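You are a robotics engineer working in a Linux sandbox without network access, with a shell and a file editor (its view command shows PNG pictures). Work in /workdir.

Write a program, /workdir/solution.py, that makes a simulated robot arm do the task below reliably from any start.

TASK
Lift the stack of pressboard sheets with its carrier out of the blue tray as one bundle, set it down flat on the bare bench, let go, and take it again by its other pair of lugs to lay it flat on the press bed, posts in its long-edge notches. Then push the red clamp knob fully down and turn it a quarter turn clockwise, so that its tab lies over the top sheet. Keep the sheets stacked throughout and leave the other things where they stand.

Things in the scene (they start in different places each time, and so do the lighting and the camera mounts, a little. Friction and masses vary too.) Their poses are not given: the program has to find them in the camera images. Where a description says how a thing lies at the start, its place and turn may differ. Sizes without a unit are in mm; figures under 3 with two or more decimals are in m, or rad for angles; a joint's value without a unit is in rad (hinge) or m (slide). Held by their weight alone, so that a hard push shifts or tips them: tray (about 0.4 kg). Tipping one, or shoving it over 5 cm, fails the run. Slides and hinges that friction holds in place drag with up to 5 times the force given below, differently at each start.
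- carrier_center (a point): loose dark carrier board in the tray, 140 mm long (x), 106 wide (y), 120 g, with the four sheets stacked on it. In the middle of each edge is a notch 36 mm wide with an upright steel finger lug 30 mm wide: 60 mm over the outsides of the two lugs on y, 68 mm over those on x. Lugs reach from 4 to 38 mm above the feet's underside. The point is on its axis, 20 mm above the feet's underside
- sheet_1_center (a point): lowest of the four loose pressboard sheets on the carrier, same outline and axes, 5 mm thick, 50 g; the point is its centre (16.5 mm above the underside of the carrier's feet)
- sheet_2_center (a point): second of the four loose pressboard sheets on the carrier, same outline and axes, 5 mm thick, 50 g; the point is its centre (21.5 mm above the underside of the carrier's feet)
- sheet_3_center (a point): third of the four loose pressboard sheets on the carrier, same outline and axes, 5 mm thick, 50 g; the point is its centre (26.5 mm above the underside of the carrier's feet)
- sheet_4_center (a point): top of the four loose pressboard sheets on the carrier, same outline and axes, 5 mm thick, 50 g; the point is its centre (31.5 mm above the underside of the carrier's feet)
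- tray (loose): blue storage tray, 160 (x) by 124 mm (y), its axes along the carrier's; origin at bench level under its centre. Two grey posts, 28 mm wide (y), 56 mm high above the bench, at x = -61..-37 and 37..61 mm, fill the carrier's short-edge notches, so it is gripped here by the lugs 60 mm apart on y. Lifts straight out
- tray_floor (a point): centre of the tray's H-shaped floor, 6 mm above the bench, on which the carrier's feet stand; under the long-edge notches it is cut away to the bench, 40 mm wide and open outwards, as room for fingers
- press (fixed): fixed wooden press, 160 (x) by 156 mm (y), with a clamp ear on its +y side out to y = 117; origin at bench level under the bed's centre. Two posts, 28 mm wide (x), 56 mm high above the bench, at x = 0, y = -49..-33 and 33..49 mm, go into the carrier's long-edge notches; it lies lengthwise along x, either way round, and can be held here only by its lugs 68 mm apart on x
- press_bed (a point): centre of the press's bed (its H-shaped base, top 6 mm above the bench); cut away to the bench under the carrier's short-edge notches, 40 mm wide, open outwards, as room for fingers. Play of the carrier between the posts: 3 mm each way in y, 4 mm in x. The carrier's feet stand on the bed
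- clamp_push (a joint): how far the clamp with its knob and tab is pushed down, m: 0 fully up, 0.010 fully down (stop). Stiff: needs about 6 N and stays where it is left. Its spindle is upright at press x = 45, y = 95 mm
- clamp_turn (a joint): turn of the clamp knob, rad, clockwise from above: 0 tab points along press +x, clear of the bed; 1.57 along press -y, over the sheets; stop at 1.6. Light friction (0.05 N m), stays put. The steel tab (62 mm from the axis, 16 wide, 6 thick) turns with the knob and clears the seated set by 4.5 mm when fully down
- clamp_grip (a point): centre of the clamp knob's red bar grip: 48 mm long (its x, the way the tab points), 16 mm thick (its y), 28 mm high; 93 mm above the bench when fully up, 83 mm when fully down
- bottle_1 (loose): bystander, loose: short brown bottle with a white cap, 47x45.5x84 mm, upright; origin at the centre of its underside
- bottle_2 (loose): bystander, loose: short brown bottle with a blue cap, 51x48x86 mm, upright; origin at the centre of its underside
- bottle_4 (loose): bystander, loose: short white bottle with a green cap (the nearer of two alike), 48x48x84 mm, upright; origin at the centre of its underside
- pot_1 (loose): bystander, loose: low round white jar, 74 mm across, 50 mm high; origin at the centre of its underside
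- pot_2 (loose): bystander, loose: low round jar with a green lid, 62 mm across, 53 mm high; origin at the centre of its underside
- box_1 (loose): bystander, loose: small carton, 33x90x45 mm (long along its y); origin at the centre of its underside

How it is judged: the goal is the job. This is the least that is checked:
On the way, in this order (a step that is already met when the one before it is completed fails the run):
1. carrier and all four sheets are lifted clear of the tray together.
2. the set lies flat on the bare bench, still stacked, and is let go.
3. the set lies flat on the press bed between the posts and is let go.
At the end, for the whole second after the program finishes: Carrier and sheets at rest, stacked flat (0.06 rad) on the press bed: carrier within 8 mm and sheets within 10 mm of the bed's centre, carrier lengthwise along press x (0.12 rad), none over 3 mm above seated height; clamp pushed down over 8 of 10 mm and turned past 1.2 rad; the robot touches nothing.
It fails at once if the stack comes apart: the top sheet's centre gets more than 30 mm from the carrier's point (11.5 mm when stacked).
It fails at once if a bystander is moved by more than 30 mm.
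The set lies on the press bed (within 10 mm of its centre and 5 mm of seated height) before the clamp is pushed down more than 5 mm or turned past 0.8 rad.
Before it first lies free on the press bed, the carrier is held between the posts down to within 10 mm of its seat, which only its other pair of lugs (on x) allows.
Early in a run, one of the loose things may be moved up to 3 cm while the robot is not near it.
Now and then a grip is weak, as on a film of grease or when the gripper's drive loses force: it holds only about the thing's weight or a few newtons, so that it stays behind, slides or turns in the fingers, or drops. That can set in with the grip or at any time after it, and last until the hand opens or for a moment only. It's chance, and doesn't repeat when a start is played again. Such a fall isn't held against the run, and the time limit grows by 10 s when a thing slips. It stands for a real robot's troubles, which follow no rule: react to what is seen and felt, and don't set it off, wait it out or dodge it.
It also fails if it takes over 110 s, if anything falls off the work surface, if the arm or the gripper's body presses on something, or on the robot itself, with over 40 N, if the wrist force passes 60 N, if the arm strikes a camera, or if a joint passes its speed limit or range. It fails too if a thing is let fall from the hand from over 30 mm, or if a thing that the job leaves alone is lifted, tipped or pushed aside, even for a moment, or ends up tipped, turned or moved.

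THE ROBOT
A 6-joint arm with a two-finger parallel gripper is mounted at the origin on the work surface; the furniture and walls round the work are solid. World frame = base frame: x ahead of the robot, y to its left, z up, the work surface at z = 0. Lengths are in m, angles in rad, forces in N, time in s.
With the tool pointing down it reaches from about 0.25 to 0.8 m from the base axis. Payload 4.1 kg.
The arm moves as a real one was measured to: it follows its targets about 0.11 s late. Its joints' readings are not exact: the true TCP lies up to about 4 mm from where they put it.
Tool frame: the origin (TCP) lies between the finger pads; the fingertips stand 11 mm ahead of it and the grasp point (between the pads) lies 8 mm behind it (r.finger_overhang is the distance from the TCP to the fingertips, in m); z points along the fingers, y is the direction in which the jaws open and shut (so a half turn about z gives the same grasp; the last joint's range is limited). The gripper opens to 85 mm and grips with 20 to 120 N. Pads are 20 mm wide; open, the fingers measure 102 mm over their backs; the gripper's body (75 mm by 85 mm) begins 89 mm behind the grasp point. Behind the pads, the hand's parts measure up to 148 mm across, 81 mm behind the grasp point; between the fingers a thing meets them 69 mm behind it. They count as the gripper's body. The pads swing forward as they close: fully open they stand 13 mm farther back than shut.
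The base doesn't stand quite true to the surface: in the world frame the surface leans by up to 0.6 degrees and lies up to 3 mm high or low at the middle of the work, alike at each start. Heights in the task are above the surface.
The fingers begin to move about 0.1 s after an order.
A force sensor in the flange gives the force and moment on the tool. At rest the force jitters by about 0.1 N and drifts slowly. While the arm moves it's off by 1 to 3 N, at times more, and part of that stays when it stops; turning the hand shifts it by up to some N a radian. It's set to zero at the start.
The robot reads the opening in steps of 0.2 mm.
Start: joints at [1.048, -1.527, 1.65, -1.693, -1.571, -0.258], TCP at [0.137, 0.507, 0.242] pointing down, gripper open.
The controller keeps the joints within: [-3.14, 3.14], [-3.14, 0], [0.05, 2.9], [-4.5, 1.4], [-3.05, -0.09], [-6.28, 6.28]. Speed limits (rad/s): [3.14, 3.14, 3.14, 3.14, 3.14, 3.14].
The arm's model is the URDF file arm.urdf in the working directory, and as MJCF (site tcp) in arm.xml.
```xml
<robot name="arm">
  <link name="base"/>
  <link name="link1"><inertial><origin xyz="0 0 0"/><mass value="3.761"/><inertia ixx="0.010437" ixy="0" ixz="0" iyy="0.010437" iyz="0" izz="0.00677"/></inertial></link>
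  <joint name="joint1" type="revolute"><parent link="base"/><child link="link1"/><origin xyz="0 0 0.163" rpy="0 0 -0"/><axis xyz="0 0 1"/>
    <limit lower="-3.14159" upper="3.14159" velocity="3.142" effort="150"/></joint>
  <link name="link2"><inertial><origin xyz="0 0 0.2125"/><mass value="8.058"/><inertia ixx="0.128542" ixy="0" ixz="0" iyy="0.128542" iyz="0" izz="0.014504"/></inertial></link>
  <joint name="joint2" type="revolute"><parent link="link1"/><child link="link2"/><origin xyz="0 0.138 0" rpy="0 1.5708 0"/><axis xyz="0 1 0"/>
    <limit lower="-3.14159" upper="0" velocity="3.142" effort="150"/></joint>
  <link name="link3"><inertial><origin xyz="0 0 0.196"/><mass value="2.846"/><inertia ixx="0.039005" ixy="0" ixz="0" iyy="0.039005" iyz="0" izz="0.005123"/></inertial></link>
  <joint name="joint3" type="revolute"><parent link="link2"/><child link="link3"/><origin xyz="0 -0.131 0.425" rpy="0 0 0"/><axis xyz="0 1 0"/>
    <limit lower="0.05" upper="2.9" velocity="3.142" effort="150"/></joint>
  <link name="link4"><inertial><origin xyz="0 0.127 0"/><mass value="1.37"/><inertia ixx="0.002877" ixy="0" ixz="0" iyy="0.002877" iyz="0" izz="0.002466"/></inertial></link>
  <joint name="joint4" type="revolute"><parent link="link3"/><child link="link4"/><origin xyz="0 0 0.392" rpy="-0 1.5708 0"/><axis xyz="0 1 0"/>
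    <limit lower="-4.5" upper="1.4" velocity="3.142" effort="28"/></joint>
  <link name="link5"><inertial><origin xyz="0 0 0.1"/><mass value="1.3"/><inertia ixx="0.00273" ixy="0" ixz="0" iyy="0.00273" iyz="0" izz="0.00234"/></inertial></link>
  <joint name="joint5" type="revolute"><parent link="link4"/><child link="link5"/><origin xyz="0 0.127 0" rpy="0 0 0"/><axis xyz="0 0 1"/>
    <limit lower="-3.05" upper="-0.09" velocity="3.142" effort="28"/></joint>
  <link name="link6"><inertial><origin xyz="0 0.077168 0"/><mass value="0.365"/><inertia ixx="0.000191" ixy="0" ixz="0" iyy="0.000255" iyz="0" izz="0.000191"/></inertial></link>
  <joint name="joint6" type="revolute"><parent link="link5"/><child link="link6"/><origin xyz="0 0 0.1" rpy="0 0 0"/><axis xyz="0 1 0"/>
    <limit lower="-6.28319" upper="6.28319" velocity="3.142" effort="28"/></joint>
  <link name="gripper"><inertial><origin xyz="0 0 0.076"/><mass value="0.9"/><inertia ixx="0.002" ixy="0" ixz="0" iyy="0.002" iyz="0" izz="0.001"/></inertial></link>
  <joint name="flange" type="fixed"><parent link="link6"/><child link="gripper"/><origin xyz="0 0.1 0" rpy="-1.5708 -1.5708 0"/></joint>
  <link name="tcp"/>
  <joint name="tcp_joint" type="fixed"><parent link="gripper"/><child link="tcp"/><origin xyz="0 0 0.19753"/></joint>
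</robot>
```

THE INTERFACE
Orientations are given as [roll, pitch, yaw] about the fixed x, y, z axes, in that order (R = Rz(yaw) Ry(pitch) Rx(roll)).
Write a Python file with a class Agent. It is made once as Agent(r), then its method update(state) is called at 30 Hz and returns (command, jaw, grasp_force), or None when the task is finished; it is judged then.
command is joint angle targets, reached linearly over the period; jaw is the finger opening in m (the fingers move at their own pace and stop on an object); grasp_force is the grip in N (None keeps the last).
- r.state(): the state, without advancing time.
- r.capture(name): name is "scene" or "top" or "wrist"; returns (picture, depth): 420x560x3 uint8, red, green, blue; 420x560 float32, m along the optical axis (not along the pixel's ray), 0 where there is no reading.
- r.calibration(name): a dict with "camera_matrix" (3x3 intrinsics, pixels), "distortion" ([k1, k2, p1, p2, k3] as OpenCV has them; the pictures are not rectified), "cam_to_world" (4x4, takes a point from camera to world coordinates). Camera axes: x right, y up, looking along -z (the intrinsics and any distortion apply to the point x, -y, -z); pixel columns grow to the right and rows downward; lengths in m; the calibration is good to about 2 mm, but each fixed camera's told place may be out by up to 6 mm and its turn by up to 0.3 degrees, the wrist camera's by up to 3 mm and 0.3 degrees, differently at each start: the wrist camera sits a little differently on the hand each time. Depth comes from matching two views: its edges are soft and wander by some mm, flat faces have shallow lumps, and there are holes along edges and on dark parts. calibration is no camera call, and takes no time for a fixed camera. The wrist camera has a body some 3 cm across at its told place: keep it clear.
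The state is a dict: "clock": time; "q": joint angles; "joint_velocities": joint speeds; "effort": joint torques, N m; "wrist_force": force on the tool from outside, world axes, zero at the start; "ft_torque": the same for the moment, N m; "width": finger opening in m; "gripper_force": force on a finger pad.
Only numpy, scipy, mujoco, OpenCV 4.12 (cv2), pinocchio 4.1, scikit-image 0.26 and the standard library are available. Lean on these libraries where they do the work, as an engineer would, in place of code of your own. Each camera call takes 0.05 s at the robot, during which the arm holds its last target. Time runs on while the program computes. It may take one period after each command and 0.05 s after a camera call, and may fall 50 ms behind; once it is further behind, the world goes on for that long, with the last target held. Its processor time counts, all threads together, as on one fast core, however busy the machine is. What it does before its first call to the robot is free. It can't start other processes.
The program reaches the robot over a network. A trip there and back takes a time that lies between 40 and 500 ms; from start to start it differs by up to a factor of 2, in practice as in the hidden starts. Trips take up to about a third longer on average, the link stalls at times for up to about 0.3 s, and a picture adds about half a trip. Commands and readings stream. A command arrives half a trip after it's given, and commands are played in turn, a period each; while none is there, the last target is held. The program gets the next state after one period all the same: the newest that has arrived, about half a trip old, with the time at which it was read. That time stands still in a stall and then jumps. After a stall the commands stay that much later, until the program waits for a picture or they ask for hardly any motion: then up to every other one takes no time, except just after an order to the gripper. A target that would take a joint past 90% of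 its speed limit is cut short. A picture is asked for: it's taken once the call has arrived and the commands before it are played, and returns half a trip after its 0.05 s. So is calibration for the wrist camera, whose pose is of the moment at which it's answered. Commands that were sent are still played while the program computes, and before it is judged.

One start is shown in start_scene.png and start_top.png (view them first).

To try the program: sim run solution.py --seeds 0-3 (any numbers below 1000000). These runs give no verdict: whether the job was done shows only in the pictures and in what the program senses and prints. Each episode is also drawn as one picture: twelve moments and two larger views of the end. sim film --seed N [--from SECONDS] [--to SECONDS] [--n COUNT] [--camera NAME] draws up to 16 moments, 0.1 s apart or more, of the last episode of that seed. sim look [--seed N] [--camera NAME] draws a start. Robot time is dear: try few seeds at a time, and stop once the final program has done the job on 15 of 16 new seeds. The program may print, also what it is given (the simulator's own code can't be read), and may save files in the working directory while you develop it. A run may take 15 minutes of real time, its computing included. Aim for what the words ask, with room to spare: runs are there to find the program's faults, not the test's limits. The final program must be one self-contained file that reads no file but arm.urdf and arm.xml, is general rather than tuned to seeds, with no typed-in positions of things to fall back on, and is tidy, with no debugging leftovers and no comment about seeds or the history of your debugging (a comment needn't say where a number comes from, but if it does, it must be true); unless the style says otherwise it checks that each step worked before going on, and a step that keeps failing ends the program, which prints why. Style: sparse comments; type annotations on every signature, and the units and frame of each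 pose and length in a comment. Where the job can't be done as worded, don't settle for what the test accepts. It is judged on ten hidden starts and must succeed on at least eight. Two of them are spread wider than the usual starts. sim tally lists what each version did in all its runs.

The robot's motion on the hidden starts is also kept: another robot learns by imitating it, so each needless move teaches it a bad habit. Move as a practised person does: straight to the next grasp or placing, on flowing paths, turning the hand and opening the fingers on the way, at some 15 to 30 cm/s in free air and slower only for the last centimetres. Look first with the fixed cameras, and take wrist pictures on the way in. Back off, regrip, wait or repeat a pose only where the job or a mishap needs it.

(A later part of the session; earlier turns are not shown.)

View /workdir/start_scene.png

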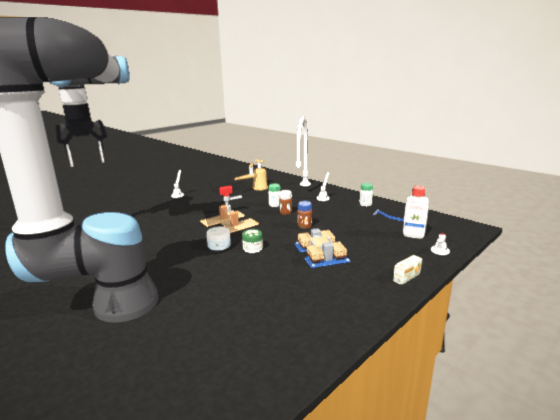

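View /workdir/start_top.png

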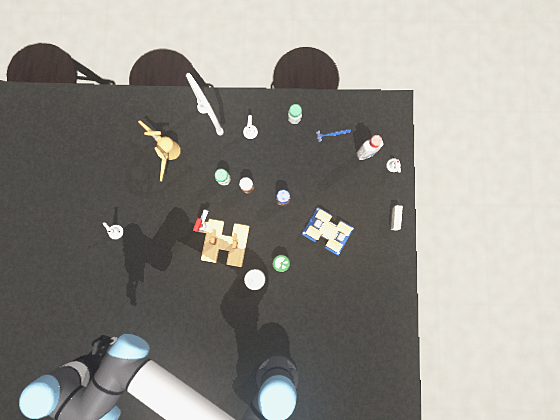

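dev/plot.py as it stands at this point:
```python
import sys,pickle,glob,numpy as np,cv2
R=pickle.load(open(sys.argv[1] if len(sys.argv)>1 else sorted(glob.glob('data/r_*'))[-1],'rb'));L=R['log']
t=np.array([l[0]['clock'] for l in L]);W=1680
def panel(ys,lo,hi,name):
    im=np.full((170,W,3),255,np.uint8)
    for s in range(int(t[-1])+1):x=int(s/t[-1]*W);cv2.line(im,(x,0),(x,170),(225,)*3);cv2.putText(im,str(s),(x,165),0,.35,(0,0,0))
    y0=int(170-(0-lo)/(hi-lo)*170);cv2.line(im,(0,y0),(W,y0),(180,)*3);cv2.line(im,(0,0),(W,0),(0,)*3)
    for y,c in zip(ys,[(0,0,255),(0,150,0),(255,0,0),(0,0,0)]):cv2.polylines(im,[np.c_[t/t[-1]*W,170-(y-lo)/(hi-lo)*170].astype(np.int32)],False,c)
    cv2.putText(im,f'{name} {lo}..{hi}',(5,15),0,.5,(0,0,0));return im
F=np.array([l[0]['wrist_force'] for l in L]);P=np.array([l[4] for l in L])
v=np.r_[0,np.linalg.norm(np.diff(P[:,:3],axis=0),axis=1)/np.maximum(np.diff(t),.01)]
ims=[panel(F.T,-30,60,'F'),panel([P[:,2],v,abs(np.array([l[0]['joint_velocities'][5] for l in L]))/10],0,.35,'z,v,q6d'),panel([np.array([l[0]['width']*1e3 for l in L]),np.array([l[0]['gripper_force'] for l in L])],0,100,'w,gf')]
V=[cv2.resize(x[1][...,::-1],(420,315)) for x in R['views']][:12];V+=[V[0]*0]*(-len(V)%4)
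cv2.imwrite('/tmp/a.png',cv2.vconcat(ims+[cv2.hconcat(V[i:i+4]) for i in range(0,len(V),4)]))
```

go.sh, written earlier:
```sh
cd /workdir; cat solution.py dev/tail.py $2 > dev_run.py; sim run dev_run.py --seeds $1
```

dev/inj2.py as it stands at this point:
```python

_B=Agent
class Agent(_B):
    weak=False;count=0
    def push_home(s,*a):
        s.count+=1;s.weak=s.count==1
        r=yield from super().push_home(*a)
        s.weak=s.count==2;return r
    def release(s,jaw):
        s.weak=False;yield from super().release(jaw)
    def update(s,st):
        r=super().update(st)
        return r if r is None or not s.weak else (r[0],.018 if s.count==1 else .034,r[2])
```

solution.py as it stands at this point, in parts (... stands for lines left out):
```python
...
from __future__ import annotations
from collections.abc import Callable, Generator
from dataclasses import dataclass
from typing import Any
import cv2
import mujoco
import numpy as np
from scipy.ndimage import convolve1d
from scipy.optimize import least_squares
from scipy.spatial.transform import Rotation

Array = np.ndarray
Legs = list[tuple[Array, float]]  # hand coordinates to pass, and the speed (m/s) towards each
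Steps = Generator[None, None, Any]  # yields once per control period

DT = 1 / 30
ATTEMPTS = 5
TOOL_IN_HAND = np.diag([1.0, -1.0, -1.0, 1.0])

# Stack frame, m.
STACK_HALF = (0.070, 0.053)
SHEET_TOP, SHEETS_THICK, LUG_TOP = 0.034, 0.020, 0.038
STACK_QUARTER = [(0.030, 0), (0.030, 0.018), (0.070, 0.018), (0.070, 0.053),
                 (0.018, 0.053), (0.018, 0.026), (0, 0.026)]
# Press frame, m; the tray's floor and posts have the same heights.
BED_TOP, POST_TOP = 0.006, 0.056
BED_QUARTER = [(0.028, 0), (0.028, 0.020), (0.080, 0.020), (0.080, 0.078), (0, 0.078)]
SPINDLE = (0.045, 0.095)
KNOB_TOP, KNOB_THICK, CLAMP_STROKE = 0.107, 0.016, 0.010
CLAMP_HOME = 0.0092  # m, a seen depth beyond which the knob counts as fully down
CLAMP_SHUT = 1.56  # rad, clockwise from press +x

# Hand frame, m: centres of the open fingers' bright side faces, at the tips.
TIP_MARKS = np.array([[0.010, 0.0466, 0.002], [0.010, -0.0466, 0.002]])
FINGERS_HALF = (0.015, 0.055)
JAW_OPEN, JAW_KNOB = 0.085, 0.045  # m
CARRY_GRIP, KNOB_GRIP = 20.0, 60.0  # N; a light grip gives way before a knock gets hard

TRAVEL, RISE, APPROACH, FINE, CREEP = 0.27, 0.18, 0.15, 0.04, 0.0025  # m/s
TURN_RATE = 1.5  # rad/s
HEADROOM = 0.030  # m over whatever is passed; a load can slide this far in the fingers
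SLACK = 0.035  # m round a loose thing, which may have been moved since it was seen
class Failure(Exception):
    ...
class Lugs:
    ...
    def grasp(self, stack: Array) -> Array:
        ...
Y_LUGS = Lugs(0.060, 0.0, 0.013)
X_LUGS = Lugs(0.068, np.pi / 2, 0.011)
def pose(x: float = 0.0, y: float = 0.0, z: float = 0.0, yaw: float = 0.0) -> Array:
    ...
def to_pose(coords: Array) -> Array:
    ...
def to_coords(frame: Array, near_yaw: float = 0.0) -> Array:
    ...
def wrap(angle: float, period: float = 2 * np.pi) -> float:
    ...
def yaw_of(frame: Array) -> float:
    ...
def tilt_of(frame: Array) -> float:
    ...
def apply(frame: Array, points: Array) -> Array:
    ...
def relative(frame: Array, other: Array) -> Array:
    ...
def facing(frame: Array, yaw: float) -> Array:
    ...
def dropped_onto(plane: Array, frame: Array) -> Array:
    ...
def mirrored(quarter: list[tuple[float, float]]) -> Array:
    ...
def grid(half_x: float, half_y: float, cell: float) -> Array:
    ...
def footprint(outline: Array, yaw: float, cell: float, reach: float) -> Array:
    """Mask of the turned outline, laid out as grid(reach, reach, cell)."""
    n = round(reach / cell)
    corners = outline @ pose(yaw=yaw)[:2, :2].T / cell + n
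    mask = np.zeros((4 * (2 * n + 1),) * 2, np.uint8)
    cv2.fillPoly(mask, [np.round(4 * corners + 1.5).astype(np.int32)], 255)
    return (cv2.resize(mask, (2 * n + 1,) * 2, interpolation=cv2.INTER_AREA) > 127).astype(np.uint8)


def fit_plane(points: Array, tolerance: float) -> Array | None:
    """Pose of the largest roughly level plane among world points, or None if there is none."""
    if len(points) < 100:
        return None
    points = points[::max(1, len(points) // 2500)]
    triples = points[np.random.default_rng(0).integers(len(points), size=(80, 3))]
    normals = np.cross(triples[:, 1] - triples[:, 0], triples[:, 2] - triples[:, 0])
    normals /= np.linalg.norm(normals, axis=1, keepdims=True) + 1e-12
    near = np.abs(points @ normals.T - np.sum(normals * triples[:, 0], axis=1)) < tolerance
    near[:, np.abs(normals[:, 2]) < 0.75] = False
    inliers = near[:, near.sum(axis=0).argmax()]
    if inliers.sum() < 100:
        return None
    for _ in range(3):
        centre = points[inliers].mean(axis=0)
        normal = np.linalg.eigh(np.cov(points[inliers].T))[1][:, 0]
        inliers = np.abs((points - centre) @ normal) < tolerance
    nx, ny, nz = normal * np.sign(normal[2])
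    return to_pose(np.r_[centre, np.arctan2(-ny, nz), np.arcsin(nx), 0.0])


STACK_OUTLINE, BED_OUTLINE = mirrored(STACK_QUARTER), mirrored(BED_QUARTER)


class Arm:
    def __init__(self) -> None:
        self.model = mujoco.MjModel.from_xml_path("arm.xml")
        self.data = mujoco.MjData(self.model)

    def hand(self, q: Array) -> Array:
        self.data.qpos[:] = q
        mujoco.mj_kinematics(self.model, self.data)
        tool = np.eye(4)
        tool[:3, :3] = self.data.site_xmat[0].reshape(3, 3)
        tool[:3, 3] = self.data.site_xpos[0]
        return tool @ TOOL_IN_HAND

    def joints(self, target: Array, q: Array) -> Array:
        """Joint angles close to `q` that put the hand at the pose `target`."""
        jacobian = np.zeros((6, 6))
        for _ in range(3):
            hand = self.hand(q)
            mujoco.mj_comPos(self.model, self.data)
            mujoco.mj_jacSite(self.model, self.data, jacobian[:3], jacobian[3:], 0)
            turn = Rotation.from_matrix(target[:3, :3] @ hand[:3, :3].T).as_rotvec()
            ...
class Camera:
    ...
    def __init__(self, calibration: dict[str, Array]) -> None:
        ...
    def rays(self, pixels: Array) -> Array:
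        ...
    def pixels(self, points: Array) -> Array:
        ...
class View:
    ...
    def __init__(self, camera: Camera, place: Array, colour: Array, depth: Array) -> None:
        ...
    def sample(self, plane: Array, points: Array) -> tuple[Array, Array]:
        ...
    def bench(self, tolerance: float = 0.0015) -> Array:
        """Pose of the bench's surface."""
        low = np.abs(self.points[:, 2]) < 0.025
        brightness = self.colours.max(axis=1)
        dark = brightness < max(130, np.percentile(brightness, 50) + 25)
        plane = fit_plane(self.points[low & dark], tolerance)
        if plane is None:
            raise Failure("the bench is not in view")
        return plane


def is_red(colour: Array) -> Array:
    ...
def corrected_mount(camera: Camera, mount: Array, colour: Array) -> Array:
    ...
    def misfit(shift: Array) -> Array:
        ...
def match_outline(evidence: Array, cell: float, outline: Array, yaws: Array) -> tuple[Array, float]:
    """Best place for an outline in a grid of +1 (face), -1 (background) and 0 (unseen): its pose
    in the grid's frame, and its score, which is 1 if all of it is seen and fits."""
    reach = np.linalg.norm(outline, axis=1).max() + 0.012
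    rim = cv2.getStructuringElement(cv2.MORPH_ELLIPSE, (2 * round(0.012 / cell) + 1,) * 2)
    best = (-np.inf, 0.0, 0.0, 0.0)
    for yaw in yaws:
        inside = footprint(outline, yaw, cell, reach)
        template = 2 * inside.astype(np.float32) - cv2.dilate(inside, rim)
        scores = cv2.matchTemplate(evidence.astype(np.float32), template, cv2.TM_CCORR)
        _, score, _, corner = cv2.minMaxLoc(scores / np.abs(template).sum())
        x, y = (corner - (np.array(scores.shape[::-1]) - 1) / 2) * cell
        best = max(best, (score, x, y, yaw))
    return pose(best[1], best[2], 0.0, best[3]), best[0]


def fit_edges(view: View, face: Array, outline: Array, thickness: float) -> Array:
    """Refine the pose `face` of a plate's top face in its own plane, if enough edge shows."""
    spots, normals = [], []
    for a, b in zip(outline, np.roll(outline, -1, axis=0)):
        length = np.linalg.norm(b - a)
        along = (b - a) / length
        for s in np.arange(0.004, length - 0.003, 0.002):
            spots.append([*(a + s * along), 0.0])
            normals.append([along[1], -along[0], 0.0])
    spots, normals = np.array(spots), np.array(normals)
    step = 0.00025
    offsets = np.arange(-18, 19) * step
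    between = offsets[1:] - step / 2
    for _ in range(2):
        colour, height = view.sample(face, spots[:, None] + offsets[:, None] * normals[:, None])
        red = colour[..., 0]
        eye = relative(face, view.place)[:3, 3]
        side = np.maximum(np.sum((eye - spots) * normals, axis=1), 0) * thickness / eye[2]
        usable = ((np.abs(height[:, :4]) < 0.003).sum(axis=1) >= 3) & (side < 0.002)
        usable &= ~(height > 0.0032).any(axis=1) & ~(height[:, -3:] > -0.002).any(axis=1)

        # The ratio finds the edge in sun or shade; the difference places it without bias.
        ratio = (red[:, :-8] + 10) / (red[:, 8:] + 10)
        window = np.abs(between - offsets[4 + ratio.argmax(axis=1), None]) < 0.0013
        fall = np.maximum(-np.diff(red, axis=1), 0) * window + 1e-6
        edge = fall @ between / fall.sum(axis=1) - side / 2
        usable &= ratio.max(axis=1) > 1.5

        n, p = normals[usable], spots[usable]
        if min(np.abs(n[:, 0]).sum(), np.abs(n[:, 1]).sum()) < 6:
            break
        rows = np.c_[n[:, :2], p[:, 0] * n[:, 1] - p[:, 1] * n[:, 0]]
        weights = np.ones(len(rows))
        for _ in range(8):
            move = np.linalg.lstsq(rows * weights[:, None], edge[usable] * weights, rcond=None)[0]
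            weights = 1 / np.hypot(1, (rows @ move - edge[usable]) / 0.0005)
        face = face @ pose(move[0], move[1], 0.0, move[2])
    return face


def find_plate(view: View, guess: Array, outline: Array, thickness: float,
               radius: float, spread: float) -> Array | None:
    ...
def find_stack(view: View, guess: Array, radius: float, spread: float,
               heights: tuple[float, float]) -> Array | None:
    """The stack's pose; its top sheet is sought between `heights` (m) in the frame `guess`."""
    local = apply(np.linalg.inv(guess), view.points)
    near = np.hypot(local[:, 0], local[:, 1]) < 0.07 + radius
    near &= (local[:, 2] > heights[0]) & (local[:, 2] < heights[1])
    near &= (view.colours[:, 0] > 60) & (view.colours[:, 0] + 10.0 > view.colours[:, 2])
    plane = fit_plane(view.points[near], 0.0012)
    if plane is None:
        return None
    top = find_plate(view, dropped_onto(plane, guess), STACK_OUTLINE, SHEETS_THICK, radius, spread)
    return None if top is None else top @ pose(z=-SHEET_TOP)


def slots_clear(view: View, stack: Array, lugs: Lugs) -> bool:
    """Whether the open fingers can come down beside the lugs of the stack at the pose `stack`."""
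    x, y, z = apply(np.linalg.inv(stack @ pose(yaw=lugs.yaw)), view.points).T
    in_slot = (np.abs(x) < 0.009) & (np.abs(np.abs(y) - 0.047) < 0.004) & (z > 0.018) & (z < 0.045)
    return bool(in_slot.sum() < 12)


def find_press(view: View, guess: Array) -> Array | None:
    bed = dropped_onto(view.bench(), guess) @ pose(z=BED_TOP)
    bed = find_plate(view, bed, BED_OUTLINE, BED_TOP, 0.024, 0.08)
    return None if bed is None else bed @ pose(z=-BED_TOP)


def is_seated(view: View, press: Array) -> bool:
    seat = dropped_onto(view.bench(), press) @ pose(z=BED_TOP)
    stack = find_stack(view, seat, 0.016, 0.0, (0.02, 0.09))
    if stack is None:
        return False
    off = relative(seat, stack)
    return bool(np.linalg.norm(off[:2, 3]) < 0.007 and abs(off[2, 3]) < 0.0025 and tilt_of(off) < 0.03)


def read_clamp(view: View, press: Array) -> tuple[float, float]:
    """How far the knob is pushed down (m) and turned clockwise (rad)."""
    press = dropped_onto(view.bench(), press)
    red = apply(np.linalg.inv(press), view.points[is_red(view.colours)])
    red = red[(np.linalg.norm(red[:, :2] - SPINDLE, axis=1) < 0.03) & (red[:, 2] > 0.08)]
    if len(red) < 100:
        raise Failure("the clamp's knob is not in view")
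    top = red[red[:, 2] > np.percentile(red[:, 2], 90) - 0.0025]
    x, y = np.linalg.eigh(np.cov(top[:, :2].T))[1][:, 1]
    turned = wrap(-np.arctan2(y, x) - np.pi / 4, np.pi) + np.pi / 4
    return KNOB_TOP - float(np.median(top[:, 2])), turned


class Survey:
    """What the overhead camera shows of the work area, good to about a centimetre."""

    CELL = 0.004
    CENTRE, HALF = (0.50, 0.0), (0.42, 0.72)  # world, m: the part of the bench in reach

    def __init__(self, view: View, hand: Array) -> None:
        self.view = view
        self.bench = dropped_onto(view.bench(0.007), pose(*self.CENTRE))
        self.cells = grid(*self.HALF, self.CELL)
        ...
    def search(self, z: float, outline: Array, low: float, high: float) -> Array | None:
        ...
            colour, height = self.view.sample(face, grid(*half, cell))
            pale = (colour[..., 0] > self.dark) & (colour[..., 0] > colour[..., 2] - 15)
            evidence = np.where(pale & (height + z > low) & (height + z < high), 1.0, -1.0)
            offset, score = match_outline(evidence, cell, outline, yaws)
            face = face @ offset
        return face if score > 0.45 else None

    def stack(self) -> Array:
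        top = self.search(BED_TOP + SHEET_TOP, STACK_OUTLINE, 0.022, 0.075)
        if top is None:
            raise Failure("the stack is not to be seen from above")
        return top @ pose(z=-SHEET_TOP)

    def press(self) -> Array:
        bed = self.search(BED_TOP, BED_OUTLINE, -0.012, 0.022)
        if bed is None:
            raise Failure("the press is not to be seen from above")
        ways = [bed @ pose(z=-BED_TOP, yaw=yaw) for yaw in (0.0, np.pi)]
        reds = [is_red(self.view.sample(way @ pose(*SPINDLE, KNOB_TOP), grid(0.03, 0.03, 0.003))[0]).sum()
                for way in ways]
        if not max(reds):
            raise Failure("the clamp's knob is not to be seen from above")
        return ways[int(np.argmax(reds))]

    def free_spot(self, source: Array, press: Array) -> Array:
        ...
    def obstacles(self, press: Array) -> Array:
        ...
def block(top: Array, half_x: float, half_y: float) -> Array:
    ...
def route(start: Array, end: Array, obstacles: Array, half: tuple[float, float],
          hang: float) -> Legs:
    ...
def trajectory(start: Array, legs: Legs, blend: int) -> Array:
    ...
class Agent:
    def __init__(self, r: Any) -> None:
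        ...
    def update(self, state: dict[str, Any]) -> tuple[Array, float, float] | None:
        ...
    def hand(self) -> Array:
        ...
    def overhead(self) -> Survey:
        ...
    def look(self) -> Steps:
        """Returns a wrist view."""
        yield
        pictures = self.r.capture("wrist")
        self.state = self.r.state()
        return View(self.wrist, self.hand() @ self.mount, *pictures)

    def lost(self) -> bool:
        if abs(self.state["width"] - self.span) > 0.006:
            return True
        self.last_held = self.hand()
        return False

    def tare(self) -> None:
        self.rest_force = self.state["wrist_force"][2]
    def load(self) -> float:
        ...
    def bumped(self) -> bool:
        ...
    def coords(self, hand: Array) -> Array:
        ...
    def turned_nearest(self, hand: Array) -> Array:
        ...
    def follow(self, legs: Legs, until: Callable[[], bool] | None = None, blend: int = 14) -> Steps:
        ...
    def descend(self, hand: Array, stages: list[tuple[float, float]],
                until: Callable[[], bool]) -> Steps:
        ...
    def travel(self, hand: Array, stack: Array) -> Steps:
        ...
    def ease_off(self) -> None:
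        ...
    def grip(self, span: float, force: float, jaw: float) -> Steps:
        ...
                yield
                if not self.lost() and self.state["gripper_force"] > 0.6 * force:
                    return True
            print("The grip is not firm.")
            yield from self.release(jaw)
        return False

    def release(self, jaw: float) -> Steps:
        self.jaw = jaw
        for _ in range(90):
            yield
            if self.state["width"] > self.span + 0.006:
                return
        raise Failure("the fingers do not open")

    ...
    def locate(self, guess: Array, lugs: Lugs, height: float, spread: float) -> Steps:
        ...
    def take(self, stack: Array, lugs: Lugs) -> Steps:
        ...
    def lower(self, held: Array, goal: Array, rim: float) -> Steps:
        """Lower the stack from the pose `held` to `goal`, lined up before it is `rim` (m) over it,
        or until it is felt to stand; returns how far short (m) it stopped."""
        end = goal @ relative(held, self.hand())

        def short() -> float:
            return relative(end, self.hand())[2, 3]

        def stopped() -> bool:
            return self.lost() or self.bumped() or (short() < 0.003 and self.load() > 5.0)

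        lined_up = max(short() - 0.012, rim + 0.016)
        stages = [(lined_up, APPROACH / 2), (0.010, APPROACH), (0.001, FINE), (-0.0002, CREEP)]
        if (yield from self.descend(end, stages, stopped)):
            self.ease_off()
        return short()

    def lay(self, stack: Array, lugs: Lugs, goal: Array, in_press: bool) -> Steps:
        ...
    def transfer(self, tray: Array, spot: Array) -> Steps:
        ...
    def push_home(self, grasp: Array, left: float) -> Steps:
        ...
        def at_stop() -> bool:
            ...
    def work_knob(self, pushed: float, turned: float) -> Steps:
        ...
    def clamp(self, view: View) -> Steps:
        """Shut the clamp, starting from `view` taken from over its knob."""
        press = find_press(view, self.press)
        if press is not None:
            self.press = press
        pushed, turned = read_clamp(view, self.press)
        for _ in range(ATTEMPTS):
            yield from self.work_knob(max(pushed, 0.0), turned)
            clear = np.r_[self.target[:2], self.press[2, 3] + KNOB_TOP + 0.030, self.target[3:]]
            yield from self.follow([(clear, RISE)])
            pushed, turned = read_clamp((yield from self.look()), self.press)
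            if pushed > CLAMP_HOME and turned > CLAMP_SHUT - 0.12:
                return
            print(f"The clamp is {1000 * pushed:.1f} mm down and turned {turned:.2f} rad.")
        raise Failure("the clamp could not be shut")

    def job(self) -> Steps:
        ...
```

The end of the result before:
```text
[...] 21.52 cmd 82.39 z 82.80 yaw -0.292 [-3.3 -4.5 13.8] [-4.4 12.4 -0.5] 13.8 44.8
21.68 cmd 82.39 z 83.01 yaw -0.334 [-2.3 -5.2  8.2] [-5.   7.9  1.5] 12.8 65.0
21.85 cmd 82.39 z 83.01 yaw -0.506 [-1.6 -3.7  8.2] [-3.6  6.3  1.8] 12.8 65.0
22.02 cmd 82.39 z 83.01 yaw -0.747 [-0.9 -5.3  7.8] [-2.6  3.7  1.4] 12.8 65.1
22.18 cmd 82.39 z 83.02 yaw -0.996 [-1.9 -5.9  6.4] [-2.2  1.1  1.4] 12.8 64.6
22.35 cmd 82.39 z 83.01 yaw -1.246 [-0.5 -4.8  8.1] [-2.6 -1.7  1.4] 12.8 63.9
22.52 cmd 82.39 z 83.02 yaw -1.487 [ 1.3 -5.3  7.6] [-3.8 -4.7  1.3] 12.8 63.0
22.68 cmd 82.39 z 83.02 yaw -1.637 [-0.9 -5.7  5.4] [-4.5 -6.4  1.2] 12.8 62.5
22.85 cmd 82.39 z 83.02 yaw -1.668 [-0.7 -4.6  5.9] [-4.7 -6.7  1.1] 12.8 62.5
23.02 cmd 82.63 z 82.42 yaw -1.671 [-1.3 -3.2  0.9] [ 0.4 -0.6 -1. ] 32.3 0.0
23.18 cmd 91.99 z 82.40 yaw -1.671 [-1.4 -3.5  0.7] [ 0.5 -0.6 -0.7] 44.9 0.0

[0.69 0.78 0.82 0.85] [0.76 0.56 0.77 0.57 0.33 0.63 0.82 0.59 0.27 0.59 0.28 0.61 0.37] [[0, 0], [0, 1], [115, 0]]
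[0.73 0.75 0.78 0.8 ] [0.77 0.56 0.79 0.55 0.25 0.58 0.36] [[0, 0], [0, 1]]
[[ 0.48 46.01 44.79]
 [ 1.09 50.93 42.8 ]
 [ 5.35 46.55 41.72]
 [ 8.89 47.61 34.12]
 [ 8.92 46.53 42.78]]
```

```bash
cd /workdir; cat > dev/edit4.py <<'E'
s=open('solution.py').read()
def rep(a,b):
    global s
    assert s.count(a)==1,a
    s=s.replace(a,b)
rep("(z > 0.018) & (z < 0.045)","(z > 0.014) & (z < 0.040)")
rep("""        end = goal @ relative(held, self.hand())
""","""        grasp = relative(held, self.hand())
        end = goal @ grasp
        # The pads keep the carrier level across the jaws. A top sheet that is not has ridden up
        # on a lug, and the feet are then lower than they seem.
        doubt = 0.018 if abs(grasp[2, 1]) > 0.03 else 0.001  # m
""")
rep("(short() < 0.003 and","(short() < doubt + 0.002 and")
rep("""        lined_up = max(short() - 0.012, rim + 0.016)
        stages = [(lined_up, APPROACH / 2), (0.010, APPROACH), (0.001, FINE), (-0.0002, CREEP)]""",
"""        lined_up = max(short() - 0.012, rim + 0.016, doubt + 0.009)
        stages = [(lined_up, APPROACH / 2), (doubt + 0.009, APPROACH), (doubt, FINE), (-0.0002, CREEP)]""")
open('solution.py','w').write(s)
E
python3 dev/edit4.py; sed -i 's/.018 if s.count==1 else .034/.028 if s.count==1 else .043/' dev/inj2.py; bash dev/go.sh 16 dev/inj2.py | grep -v release; python3 dev/plot.py
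```

View /tmp/a.png

```text
seed 16: ran (40.04 s, 0.12 s of it while the program computed)
  peaks (forces smoothed over 0.04 s; joint_speed as a share of its limit): {'wrist_N': 22.46, 'joint_speed': 0.48}
  printed:
    4.97 find_stack [ 384.1 -397.9    3.6    6.5   -3.8 3020.3] rel [    6.6     1.5  -106.8     6.9    -3.  -3136.3]
    8.66 find_stack [  419.5  -163.7    39.8     4.5     3.1 -3086.9] rel [   -0.3     0.4   -13.5    -0.3     1.8 -3141.2]
    12.32 find_stack [  420.   -163.1    -0.4     9.3    -4.4 -3091.5] rel [   -0.2     0.4   -74.7     4.9     9.  -1576.3]
    The stack slipped out of the fingers.
    15.62 find_stack [  420.4  -163.2     0.2     8.1    -2.5 -3088. ] rel [    3.8    -0.2  -159.5     2.8     8.1 -1568.8]
    20.01 find_stack [  458.    179.5    86.7     5.6    -0.3 -2904.7] rel [    0.1     0.1   -12.1     2.1     0.8 -1568.9]
    20.01 find_press [464.5 188.2   2.4  12.7  -2.7 245.9] rel [  -6.4    8.6  -96.4    6.     7.2 1581.6]
    24.13 find_stack [463.5 188.6   8.2  10.3  -1.  251. ] rel [ -45.8  -94.3 -137.3   -2.     2.2    5.9]
    24.13 find_press [463.1 189.2   2.3  11.9  -0.8 251.4] rel [ -46.1  -93.7 -143.2   -0.3    2.     6.2]
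    24.13 read_clamp 0.7 mm 0.046 
    29.34 read_clamp 0.7 mm 0.052 
    The clamp is 0.7 mm down and turned 0.05 rad.
    34.48 read_clamp 10.3 mm 0.761 
    The clamp is 10.3 mm down and turned 0.76 rad.
    38.67 read_clamp 10.3 mm 1.546 
    Done: the stack is seated in the press and clamped.
    data/r_1799220171959.pkl
seed 16 drawn, picture: /workdir/pics/film_21_16.png
1 run
```

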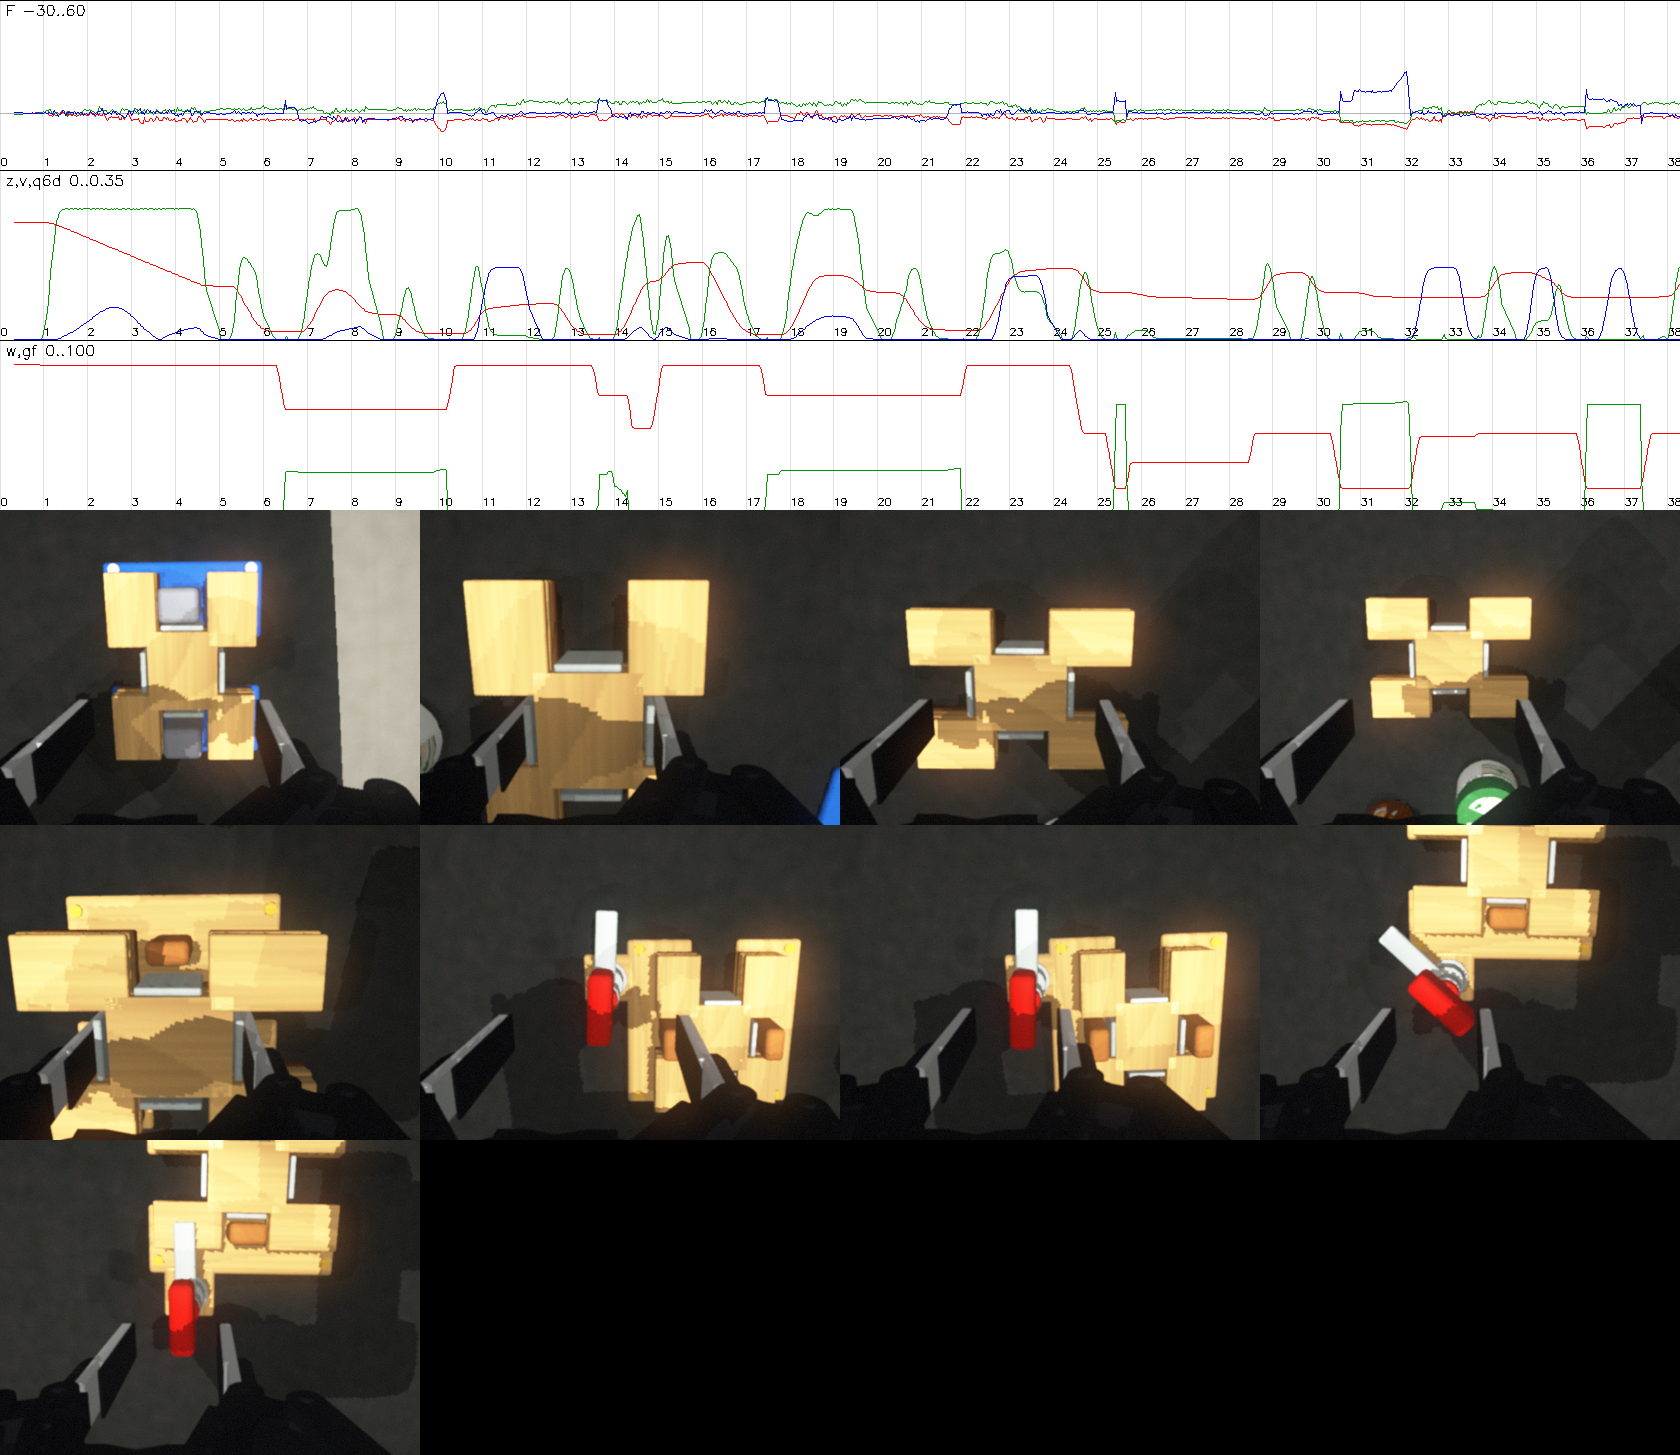

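```bash
cd /workdir; python3 - <<'E'
s=open('solution.py').read()
def rep(a,b):
    global s
    assert s.count(a)==1,a
    s=s.replace(a,b)
rep("""            if pushed > CLAMP_HOME and turned > CLAMP_SHUT - 0.12:
                return
            print(f"The clamp is {1000 * pushed:.1f} mm down and turned {turned:.2f} rad.")
""","""            print(f"The clamp is {1000 * pushed:.1f} mm down and turned {turned:.2f} rad.")
            if pushed > CLAMP_HOME and turned > CLAMP_SHUT - 0.12:
                return
""")
rep("ATTEMPTS = 5\n","ATTEMPTS = 5\nCONST_MARK")
rep("CONST_MARK","")
rep("DT = 1 / 30\n","DT = 1 / 30  # s\n")
rep("FINGERS_HALF = (0.015, 0.055)\n","FINGERS_HALF = (0.015, 0.055)  # hand frame, m: half sizes of the open fingers in plan\n")
rep("# Stack frame, m.\n","# Stack frame, m. A quarter is the first quadrant of an outline.\n")
rep("    CELL = 0.004\n","    CELL = 0.004  # m\n")
rep('''Array:
    """Pose of the largest''','''Array:
    """Pose of the largest''') if False else None
rep("among world points, or None if there is none.","among world points, flat within `tolerance` (m).")
rep('''"""Pose of the bench's surface."""''','''"""Pose of the bench's surface, seen flat within `tolerance` (m)."""''')
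rep('''guess: Array) -> Array | None:
    bed = dropped''','''guess: Array) -> Array | None:
    """The press's pose, close to the pose `guess`."""
    bed = dropped''')
rep('''press: Array) -> bool:
    seat =''','''press: Array) -> bool:
    """Whether the stack lies flat on the middle of the bed of the press at the pose `press`."""
    seat =''')
rep('''"""The stack's pose; its top sheet is sought between `heights` (m) in the frame `guess`."""''',
'''"""The stack's pose, within `radius` (m) and `spread` (rad) of the pose `guess`; its top sheet
    is sought between `heights` (m) in that frame."""''')
rep("""Refine the pose `face` of a plate's top face in its own plane, if enough edge shows.""","""Refine the pose `face` of a plate's top face in its own plane, if enough edge shows. The
    outline and thickness are in that frame (m).""")
rep("Mask of the turned outline, laid out as","Mask of the outline (m) turned by `yaw`, laid out as")
rep("of +1 (face), -1 (background) and 0 (unseen): its pose\n    in the grid's frame, and its score, which is 1 if all of it is seen and fits.","of +1 (face), -1 (background) and 0 (unseen) with\n    `cell` (m) spacing: its pose in the grid's frame, and a score that is 1 for a perfect fit.")
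rep('''    def stack(self) -> Array:
''','''    def stack(self) -> Array:
        """The stack's pose, taking it to stand as high as in the tray."""
''')
rep('''    def press(self) -> Array:
''','''    def press(self) -> Array:
        """The press's pose; the knob tells which way round it is."""
''')
rep('''q: Array) -> Array:
        self.data.qpos''','''q: Array) -> Array:
        """The hand's pose at the joint angles `q`."""
        self.data.qpos''')
rep('''    def lost(self) -> bool:
''','''    def lost(self) -> bool:
        """Whether the fingers have nothing of the right width; notes where they last had."""
''')
rep('''    def release(self, jaw: float) -> Steps:
''','''    def release(self, jaw: float) -> Steps:
        """Open to `jaw` (m) and wait until the pads are clear."""
''')
rep("# The ratio finds the edge in sun or shade","# The ratio finds the edge in light or shade")
open('solution.py','w').write(s)
E
awk 'length>108{print FILENAME": "FNR": "length}' solution.py; sed -n '480,800p' solution.py; sim run solution.py --seeds 1000-1007 | grep -v drawn
```

```text
solution.py: 826: 110
        way = np.where((radius > 0.31) & (radius < 0.70), first + 1.1 * second, np.inf)
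        box = np.array([(1, 1), (-1, 1), (-1, -1), (1, -1)]) * STACK_HALF
        turn = wrap(yaw_of(press) - yaw_of(source), np.pi)
        best, spot = np.inf, None
        for extra in (0.0, -0.4, 0.4, -0.8, 0.8):
            yaw = yaw_of(source) + turn / 2 + extra
            gap = cv2.erode(room, footprint(box, yaw, self.CELL, 0.09))
            cost = way + 0.08 * abs(extra) + 20 * np.maximum(SLACK + 0.015 - gap, 0)
            cost[gap < 0.02] = np.inf
            at = np.unravel_index(cost.argmin(), cost.shape)
            if cost[at] < best:
                best, spot = cost[at], self.bench @ pose(*self.cells[at], yaw)
        if spot is None:
            raise Failure("there is no room on the bench to set the stack down")
        return spot

    def obstacles(self, press: Array) -> Array:
        """Rows of x, y, z (world, m) and the margin (m) to keep round each point."""
        x, y, _ = apply(np.linalg.inv(press), self.standing).T
        on_bed = (np.abs(x) < 0.080) & (np.abs(y) < 0.078)
        on_clamp = (x > 0.010) & (x < 0.115) & (np.abs(y - SPINDLE[1]) < 0.025)
        others = self.standing[~on_bed & ~on_clamp]
        return np.vstack([np.c_[others, np.full(len(others), SLACK)],
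                          block(press @ pose(z=POST_TOP), 0.014, 0.049),
                          block(press @ pose(*SPINDLE, KNOB_TOP), 0.024, 0.010),
                          block(press @ pose(SPINDLE[0] + 0.031, SPINDLE[1], 0.061), 0.031, 0.008)])


# ---------------------------------------------------------------- paths

def block(top: Array, half_x: float, half_y: float) -> Array:
    """Obstacle rows for a rectangle (half sizes in m) at the pose `top`."""
    points = apply(top, grid(half_x, half_y, 0.005).reshape(-1, 3))
    return np.c_[points, np.full(len(points), 0.015)]


def route(start: Array, end: Array, obstacles: Array, half: tuple[float, float],
          hang: float) -> Legs:
    """Legs that are straight in plan and arch over the obstacles, for a
    rectangle with half sizes `half` (hand frame, m) that hangs `hang` (m) under the TCP."""
    line = np.linspace(start, end, 25)
    for at in line:
        local = (obstacles[:, :2] - at[:2]) @ pose(yaw=at[5])[:2, :2]
        gap = np.linalg.norm(np.maximum(np.abs(local) - half, 0), axis=1) - obstacles[:, 3]
        at[2] = max(at[2], np.max(obstacles[:, 2] - 2 * np.maximum(gap, 0)) + HEADROOM + hang)
    legs, i = [(line[0], RISE)], 0
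    while i < len(line) - 1:
        slopes = (line[i + 1:, 2] - line[i, 2]) / np.arange(1, len(line) - i)
        i += 1 + int(slopes.argmax())
        legs.append((line[i], TRAVEL))
    return legs + [(end, RISE)]


def trajectory(start: Array, legs: Legs, blend: int) -> Array:
    """Hand coordinates for each period, with start, corners and end rounded over `blend` periods."""
    knots = np.array([start] + [coords for coords, _ in legs])
    steps = np.diff(knots, axis=0)
    spans = np.maximum(np.linalg.norm(steps[:, :3], axis=1) / [speed for _, speed in legs],
                       np.linalg.norm(steps[:, 3:], axis=1) / TURN_RATE)
    times = np.r_[0, np.cumsum(spans + 1e-6)]
    ticks = np.arange(1 - blend // 2, times[-1] / DT + blend // 2) * DT
    path = np.column_stack([np.interp(ticks, times, column) for column in knots.T])
    kernel = np.hanning(blend + 1)
    path = convolve1d(path, kernel / kernel.sum(), axis=0, mode="nearest")
    return np.vstack([path, knots[-1]])


# ---------------------------------------------------------------- the job

class Agent:
    def __init__(self, r: Any) -> None:
        cv2.setNumThreads(1)
        self.arm = Arm()
        self.r = r
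        self.state = r.state()
        self.stalled = False
        self.q = self.state["q"]
        self.target = to_coords(self.arm.hand(self.q))  # commanded hand coordinates
        self.jaw, self.force = JAW_OPEN, CARRY_GRIP
        self.span = 0.0  # m, of what the fingers should be holding
        self.last_held = np.eye(4)  # hand pose at which they last held it
        self.rest_force = 0.0  # N, upward wrist reading before a contact
        self.press = np.eye(4)
        self.obstacles = np.empty((0, 4))

        told = r.calibration("wrist")
        self.wrist = Camera(told)
        mount = relative(self.hand(), told["cam_to_world"])
        self.mount = corrected_mount(self.wrist, mount, r.capture("wrist")[0])  # hand frame
        self.steps = self.job()

    def update(self, state: dict[str, Any]) -> tuple[Array, float, float] | None:
        self.stalled = state["clock"] == self.state["clock"]
        self.state = state
        try:
            next(self.steps)
            self.q = self.arm.joints(to_pose(self.target), self.q)
        except StopIteration:
            return None
        except Failure as failure:
            print(f"Stopped: {failure}.")
            return None
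        return self.q, self.jaw, self.force

    # Sensing

    def hand(self) -> Array:
        return self.arm.hand(self.state["q"])

    def overhead(self) -> Survey:
        told = self.r.calibration("top")
        return Survey(View(Camera(told), told["cam_to_world"], *self.r.capture("top")), self.hand())

    def look(self) -> Steps:
        """Returns a wrist view."""
        yield
        pictures = self.r.capture("wrist")
        self.state = self.r.state()
        return View(self.wrist, self.hand() @ self.mount, *pictures)

    def lost(self) -> bool:
        """Whether the fingers have nothing of the right width; notes where they last had."""
        if abs(self.state["width"] - self.span) > 0.006:
            return True
        self.last_held = self.hand()
        return False

    def tare(self) -> None:
        self.rest_force = self.state["wrist_force"][2]

    def load(self) -> float:
        """Upward force on the hand (N) since the last tare."""
        return self.state["wrist_force"][2] - self.rest_force

    def bumped(self) -> bool:
        return self.load() > 12.0

    # Moving

    def coords(self, hand: Array) -> Array:
        return to_coords(hand, self.target[5])

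    def turned_nearest(self, hand: Array) -> Array:
        """The pose `hand` or its half turn: the shorter turn, or if they are alike the one that
        unwinds the last joint."""
        return facing(hand, self.target[5] + 0.06 * self.q[5])

    def follow(self, legs: Legs, until: Callable[[], bool] | None = None, blend: int = 14) -> Steps:
        """Returns whether `until` ended the move early."""
        path = trajectory(self.target, legs, blend)
        for i, coords in enumerate(path):
            creeping = np.linalg.norm(coords - self.target) < 2 * CREEP * DT
            while until and creeping and self.stalled:
                yield
            if until and until():
                if not creeping and not self.bumped():
                    for at in i - 1 + np.cumsum(np.linspace(0.9, 0.1, 7)):  # brake along the path
                        self.target = np.array([np.interp(at, range(len(path)), c) for c in path.T])
                        yield
                return True
            self.target = coords
            yield
        return False

    def descend(self, hand: Array, stages: list[tuple[float, float]],
                until: Callable[[], bool]) -> Steps:
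        """Go through stages of height over the pose `hand` (m) and speed (m/s) until a condition."""
        self.tare()
        legs = [(self.coords(hand @ pose(z=z)), speed) for z, speed in stages]
        return (yield from self.follow(legs, until, blend=10))

    def travel(self, hand: Array, stack: Array) -> Steps:
        """Go to the pose `hand` with empty fingers, clear of the stack at the pose `stack`."""
        obstacles = np.vstack([self.obstacles, block(stack @ pose(z=SHEET_TOP), *STACK_HALF)])
        yield from self.follow(route(self.target, self.coords(hand), obstacles, FINGERS_HALF, 0.0))

    def ease_off(self) -> None:
        """Aim for where a contact has stopped the arm, so that it presses no longer."""
        self.target[2] = min(max(self.target[2], self.hand()[2, 3]), self.target[2] + 0.003)

    def grip(self, span: float, force: float, jaw: float) -> Steps:
        """Close on something `span` (m) wide, and return whether it is firmly held. After a feeble
        grip the fingers open towards `jaw` (m) and try once more."""
        for _ in range(2):
            self.span, self.jaw, self.force = span, max(span - 0.02, 0.0), force
            began = self.state["clock"]
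            while self.state["clock"] < began + 1.3:
                yield
                if not self.lost() and self.state["gripper_force"] > 0.6 * force:
                    return True
            print("The grip is not firm.")
            yield from self.release(jaw)
        return False

    def release(self, jaw: float) -> Steps:
        """Open to `jaw` (m) and wait until the pads are clear."""
        self.jaw = jaw
        for _ in range(90):
            yield
            if self.state["width"] > self.span + 0.006:
                return
        raise Failure("the fingers do not open")

    # Steps of the job

    def locate(self, guess: Array, lugs: Lugs, height: float, spread: float) -> Steps:
        """Look down from `height` (m) over the stack pose `guess`, which may be turned by `spread`
        (rad); returns the view, the stack's pose (or None) and the bench's."""
        over = pose(*guess[:3, 3], yaw_of(guess)) @ pose(z=height, yaw=lugs.yaw)
        yield from self.travel(self.turned_nearest(over), guess)
        view = yield from self.look()
        bench = dropped_onto(view.bench(), guess)
        return view, find_stack(view, bench, 0.6 * height, spread, (0.022, 0.125)), bench

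    def take(self, stack: Array, lugs: Lugs) -> Steps:
        """Come down from above and grip the lugs; returns whether they are held."""
        grasp = self.turned_nearest(lugs.grasp(stack))
        off = relative(grasp, to_pose(self.target))
        stages = [(0.050, RISE), (0.010, APPROACH), (0.0, FINE)]
        if abs(yaw_of(off)) > 0.35 or np.linalg.norm(off[:2, 3]) > 0.045:
            stages.insert(0, (max(off[2, 3], 0.070), TRAVEL))
        if (yield from self.descend(grasp, stages, self.bumped)):
            print("The fingers met something on the way down.")
            return False
        return (yield from self.grip(lugs.span, CARRY_GRIP, JAW_OPEN))

    def lower(self, held: Array, goal: Array, rim: float) -> Steps:
        """Lower the stack from the pose `held` to `goal`, lined up before it is `rim` (m) over it,
        or until it is felt to stand; returns how far short (m) it stopped."""
        grasp = relative(held, self.hand())
        end = goal @ grasp
        # The pads keep the carrier level across the jaws. A top sheet that is not has ridden up
        # on a lug, and the feet are then lower than they seem.
        doubt = 0.018 if abs(grasp[2, 1]) > 0.03 else 0.001  # m

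        def short() -> float:
            return relative(end, self.hand())[2, 3]

        def stopped() -> bool:
            return self.lost() or self.bumped() or (short() < doubt + 0.002 and self.load() > 5.0)

        lined_up = max(short() - 0.012, rim + 0.016, doubt + 0.009)
        stages = [(lined_up, APPROACH / 2), (doubt + 0.009, APPROACH), (doubt, FINE), (-0.0002, CREEP)]
        if (yield from self.descend(end, stages, stopped)):
            self.ease_off()
        return short()

    def lay(self, stack: Array, lugs: Lugs, goal: Array, in_press: bool) -> Steps:
        """Carry the held stack from the pose `stack` to `goal` and let go of it there; returns
        whether it was held all the way, and the pose at which it was left."""
        in_hand = relative(to_pose(self.target), stack)
        goal = facing(goal, yaw_of(stack))
        rim = POST_TOP - BED_TOP if in_press else 0.0
        over = self.coords(goal @ pose(z=max(rim, 0.010) + HEADROOM) @ np.linalg.inv(in_hand))
        half = STACK_HALF if lugs is Y_LUGS else STACK_HALF[::-1]
        obstacles = np.vstack([self.obstacles, block(stack @ pose(z=0.010), *STACK_HALF)])
        self.tare()
        for _ in range(ATTEMPTS):
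            if (yield from self.follow(route(self.target, over, obstacles, half, lugs.height), self.lost)):
                break
            view = yield from self.look()
            if self.lost():
                break
            held = find_stack(view, self.hand() @ in_hand, 0.016, 0.0, (-0.03, 0.09))
            base = find_press(view, self.press) if in_press else view.bench()
            if held is None or base is None:
                print("The stack or its place cannot be made out.")
                continue
            if in_press:
                self.press = base
                goal = facing(base @ pose(z=BED_TOP), yaw_of(held))
            else:
                goal = dropped_onto(base, held)
            short = yield from self.lower(held, goal, rim)
            if self.lost():
                break
            if in_press and short > rim - 0.015:
                print("The stack caught on a post.")
                continue
            yield from self.release(JAW_OPEN)
            return True, goal
        else:
            raise Failure("the stack could not be lined up with its place")
        print("The stack slipped out of the fingers.")
        self.jaw = JAW_OPEN
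        return False, self.last_held @ in_hand

    def transfer(self, tray: Array, spot: Array) -> Steps:
        """Take the stack from the pose `tray` to `spot` on the bench, and by its other lugs into
        the press; returns a view from over the knob that shows it seated."""
        guess, lugs, benched = tray, Y_LUGS, False
        height, spread = 0.105, 0.32
        for _ in range(2 + ATTEMPTS):
            view, stack, bench = yield from self.locate(guess, lugs, height, spread)
            height, spread = 0.16, np.pi / 2  # for the next look, if this round goes wrong
            if stack is None:
                print("The stack is not where it was expected.")
                guess = self.overhead().stack()
                continue
            lying = relative(bench, stack)
            if np.linalg.norm(stack[:2, 3] - tray[:2, 3]) < 0.06:
                posts = block(bench @ pose(*lying[:2, 3], POST_TOP, yaw_of(lying)), 0.080, 0.062)
                self.obstacles = np.vstack([self.obstacles, posts])
            elif abs(lying[2, 3]) < 0.002 and tilt_of(lying) < 0.025:
                benched = True
            guess, lugs = stack, X_LUGS if benched else Y_LUGS
            if not slots_clear(view, stack, lugs):
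                print("There is no room for the fingers at the lugs: the sheets may have shifted.")
                continue
            if not (yield from self.take(stack, lugs)):
                continue
            goal = self.press @ pose(z=BED_TOP) if benched else spot
            laid, guess = yield from self.lay(stack, lugs, goal, in_press=benched)
            if not laid:
                guess = dropped_onto(bench, guess)
            elif not benched:
                lugs, height, spread = X_LUGS, 0.075, 0.32
            else:
                over = self.press @ pose(*SPINDLE, KNOB_TOP + 0.036)
                yield from self.travel(self.turned_nearest(over), guess)
                view = yield from self.look()
seed 1000: ran (27.1 s, 0.08 s of it while the program computed)
  peaks (forces smoothed over 0.04 s; joint_speed as a share of its limit): {'wrist_N': 16.57, 'joint_speed': 0.52}
  printed:
    The clamp is 10.6 mm down and turned 1.55 rad.
    Done: the stack is seated in the press and clamped.
seed 1001: ran (25.85 s, 0.06 s of it while the program computed)
  peaks (forces smoothed over 0.04 s; joint_speed as a share of its limit): {'wrist_N': 23.58, 'joint_speed': 0.48}
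  printed:
    The clamp is 10.4 mm down and turned 1.55 rad.
    Done: the stack is seated in the press and clamped.
seed 1002: ran (30.12 s, 0.12 s of it while the program computed)
  peaks (forces smoothed over 0.04 s; joint_speed as a share of its limit): {'wrist_N': 21.44, 'joint_speed': 0.5}
  printed:
    The stack slipped out of the fingers.
    The clamp is 10.4 mm down and turned 1.55 rad.
    Done: the stack is seated in the press and clamped.
seed 1003: ran (26.22 s, 0.12 s of it while the program computed)
  peaks (forces smoothed over 0.04 s; joint_speed as a share of its limit): {'wrist_N': 24.94, 'joint_speed': 0.48}
  printed:
    The clamp is 10.5 mm down and turned 1.54 rad.
    Done: the stack is seated in the press and clamped.
seed 1004: ran (27.25 s, 0.08 s of it while the program computed)
  peaks (forces smoothed over 0.04 s; joint_speed as a share of its limit): {'wrist_N': 22.29, 'joint_speed': 0.48}
  printed:
    The clamp is 10.2 mm down and turned 1.54 rad.
    Done: the stack is seated in the press and clamped.
seed 1005: ran (27.04 s, 0.13 s of it while the program computed)
  peaks (forces smoothed over 0.04 s; joint_speed as a share of its limit): {'wrist_N': 21.25, 'joint_speed': 0.48}
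  printed:
    The clamp is 10.3 mm down and turned 1.56 rad.
    Done: the stack is seated in the press and clamped.
seed 1006: ran (28.94 s, 0.12 s of it while the program computed)
  peaks (forces smoothed over 0.04 s; joint_speed as a share of its limit): {'wrist_N': 23.84, 'joint_speed': 0.51}
  printed:
    The clamp is 10.3 mm down and turned 1.55 rad.
    Done: the stack is seated in the press and clamped.
seed 1007: ran (26.54 s, 0.12 s of it while the program computed)
  peaks (forces smoothed over 0.04 s; joint_speed as a share of its limit): {'wrist_N': 21.94, 'joint_speed': 0.5}
  printed:
    The clamp is 10.5 mm down and turned 1.56 rad.
    Done: the stack is seated in the press and clamped.
8 run
```

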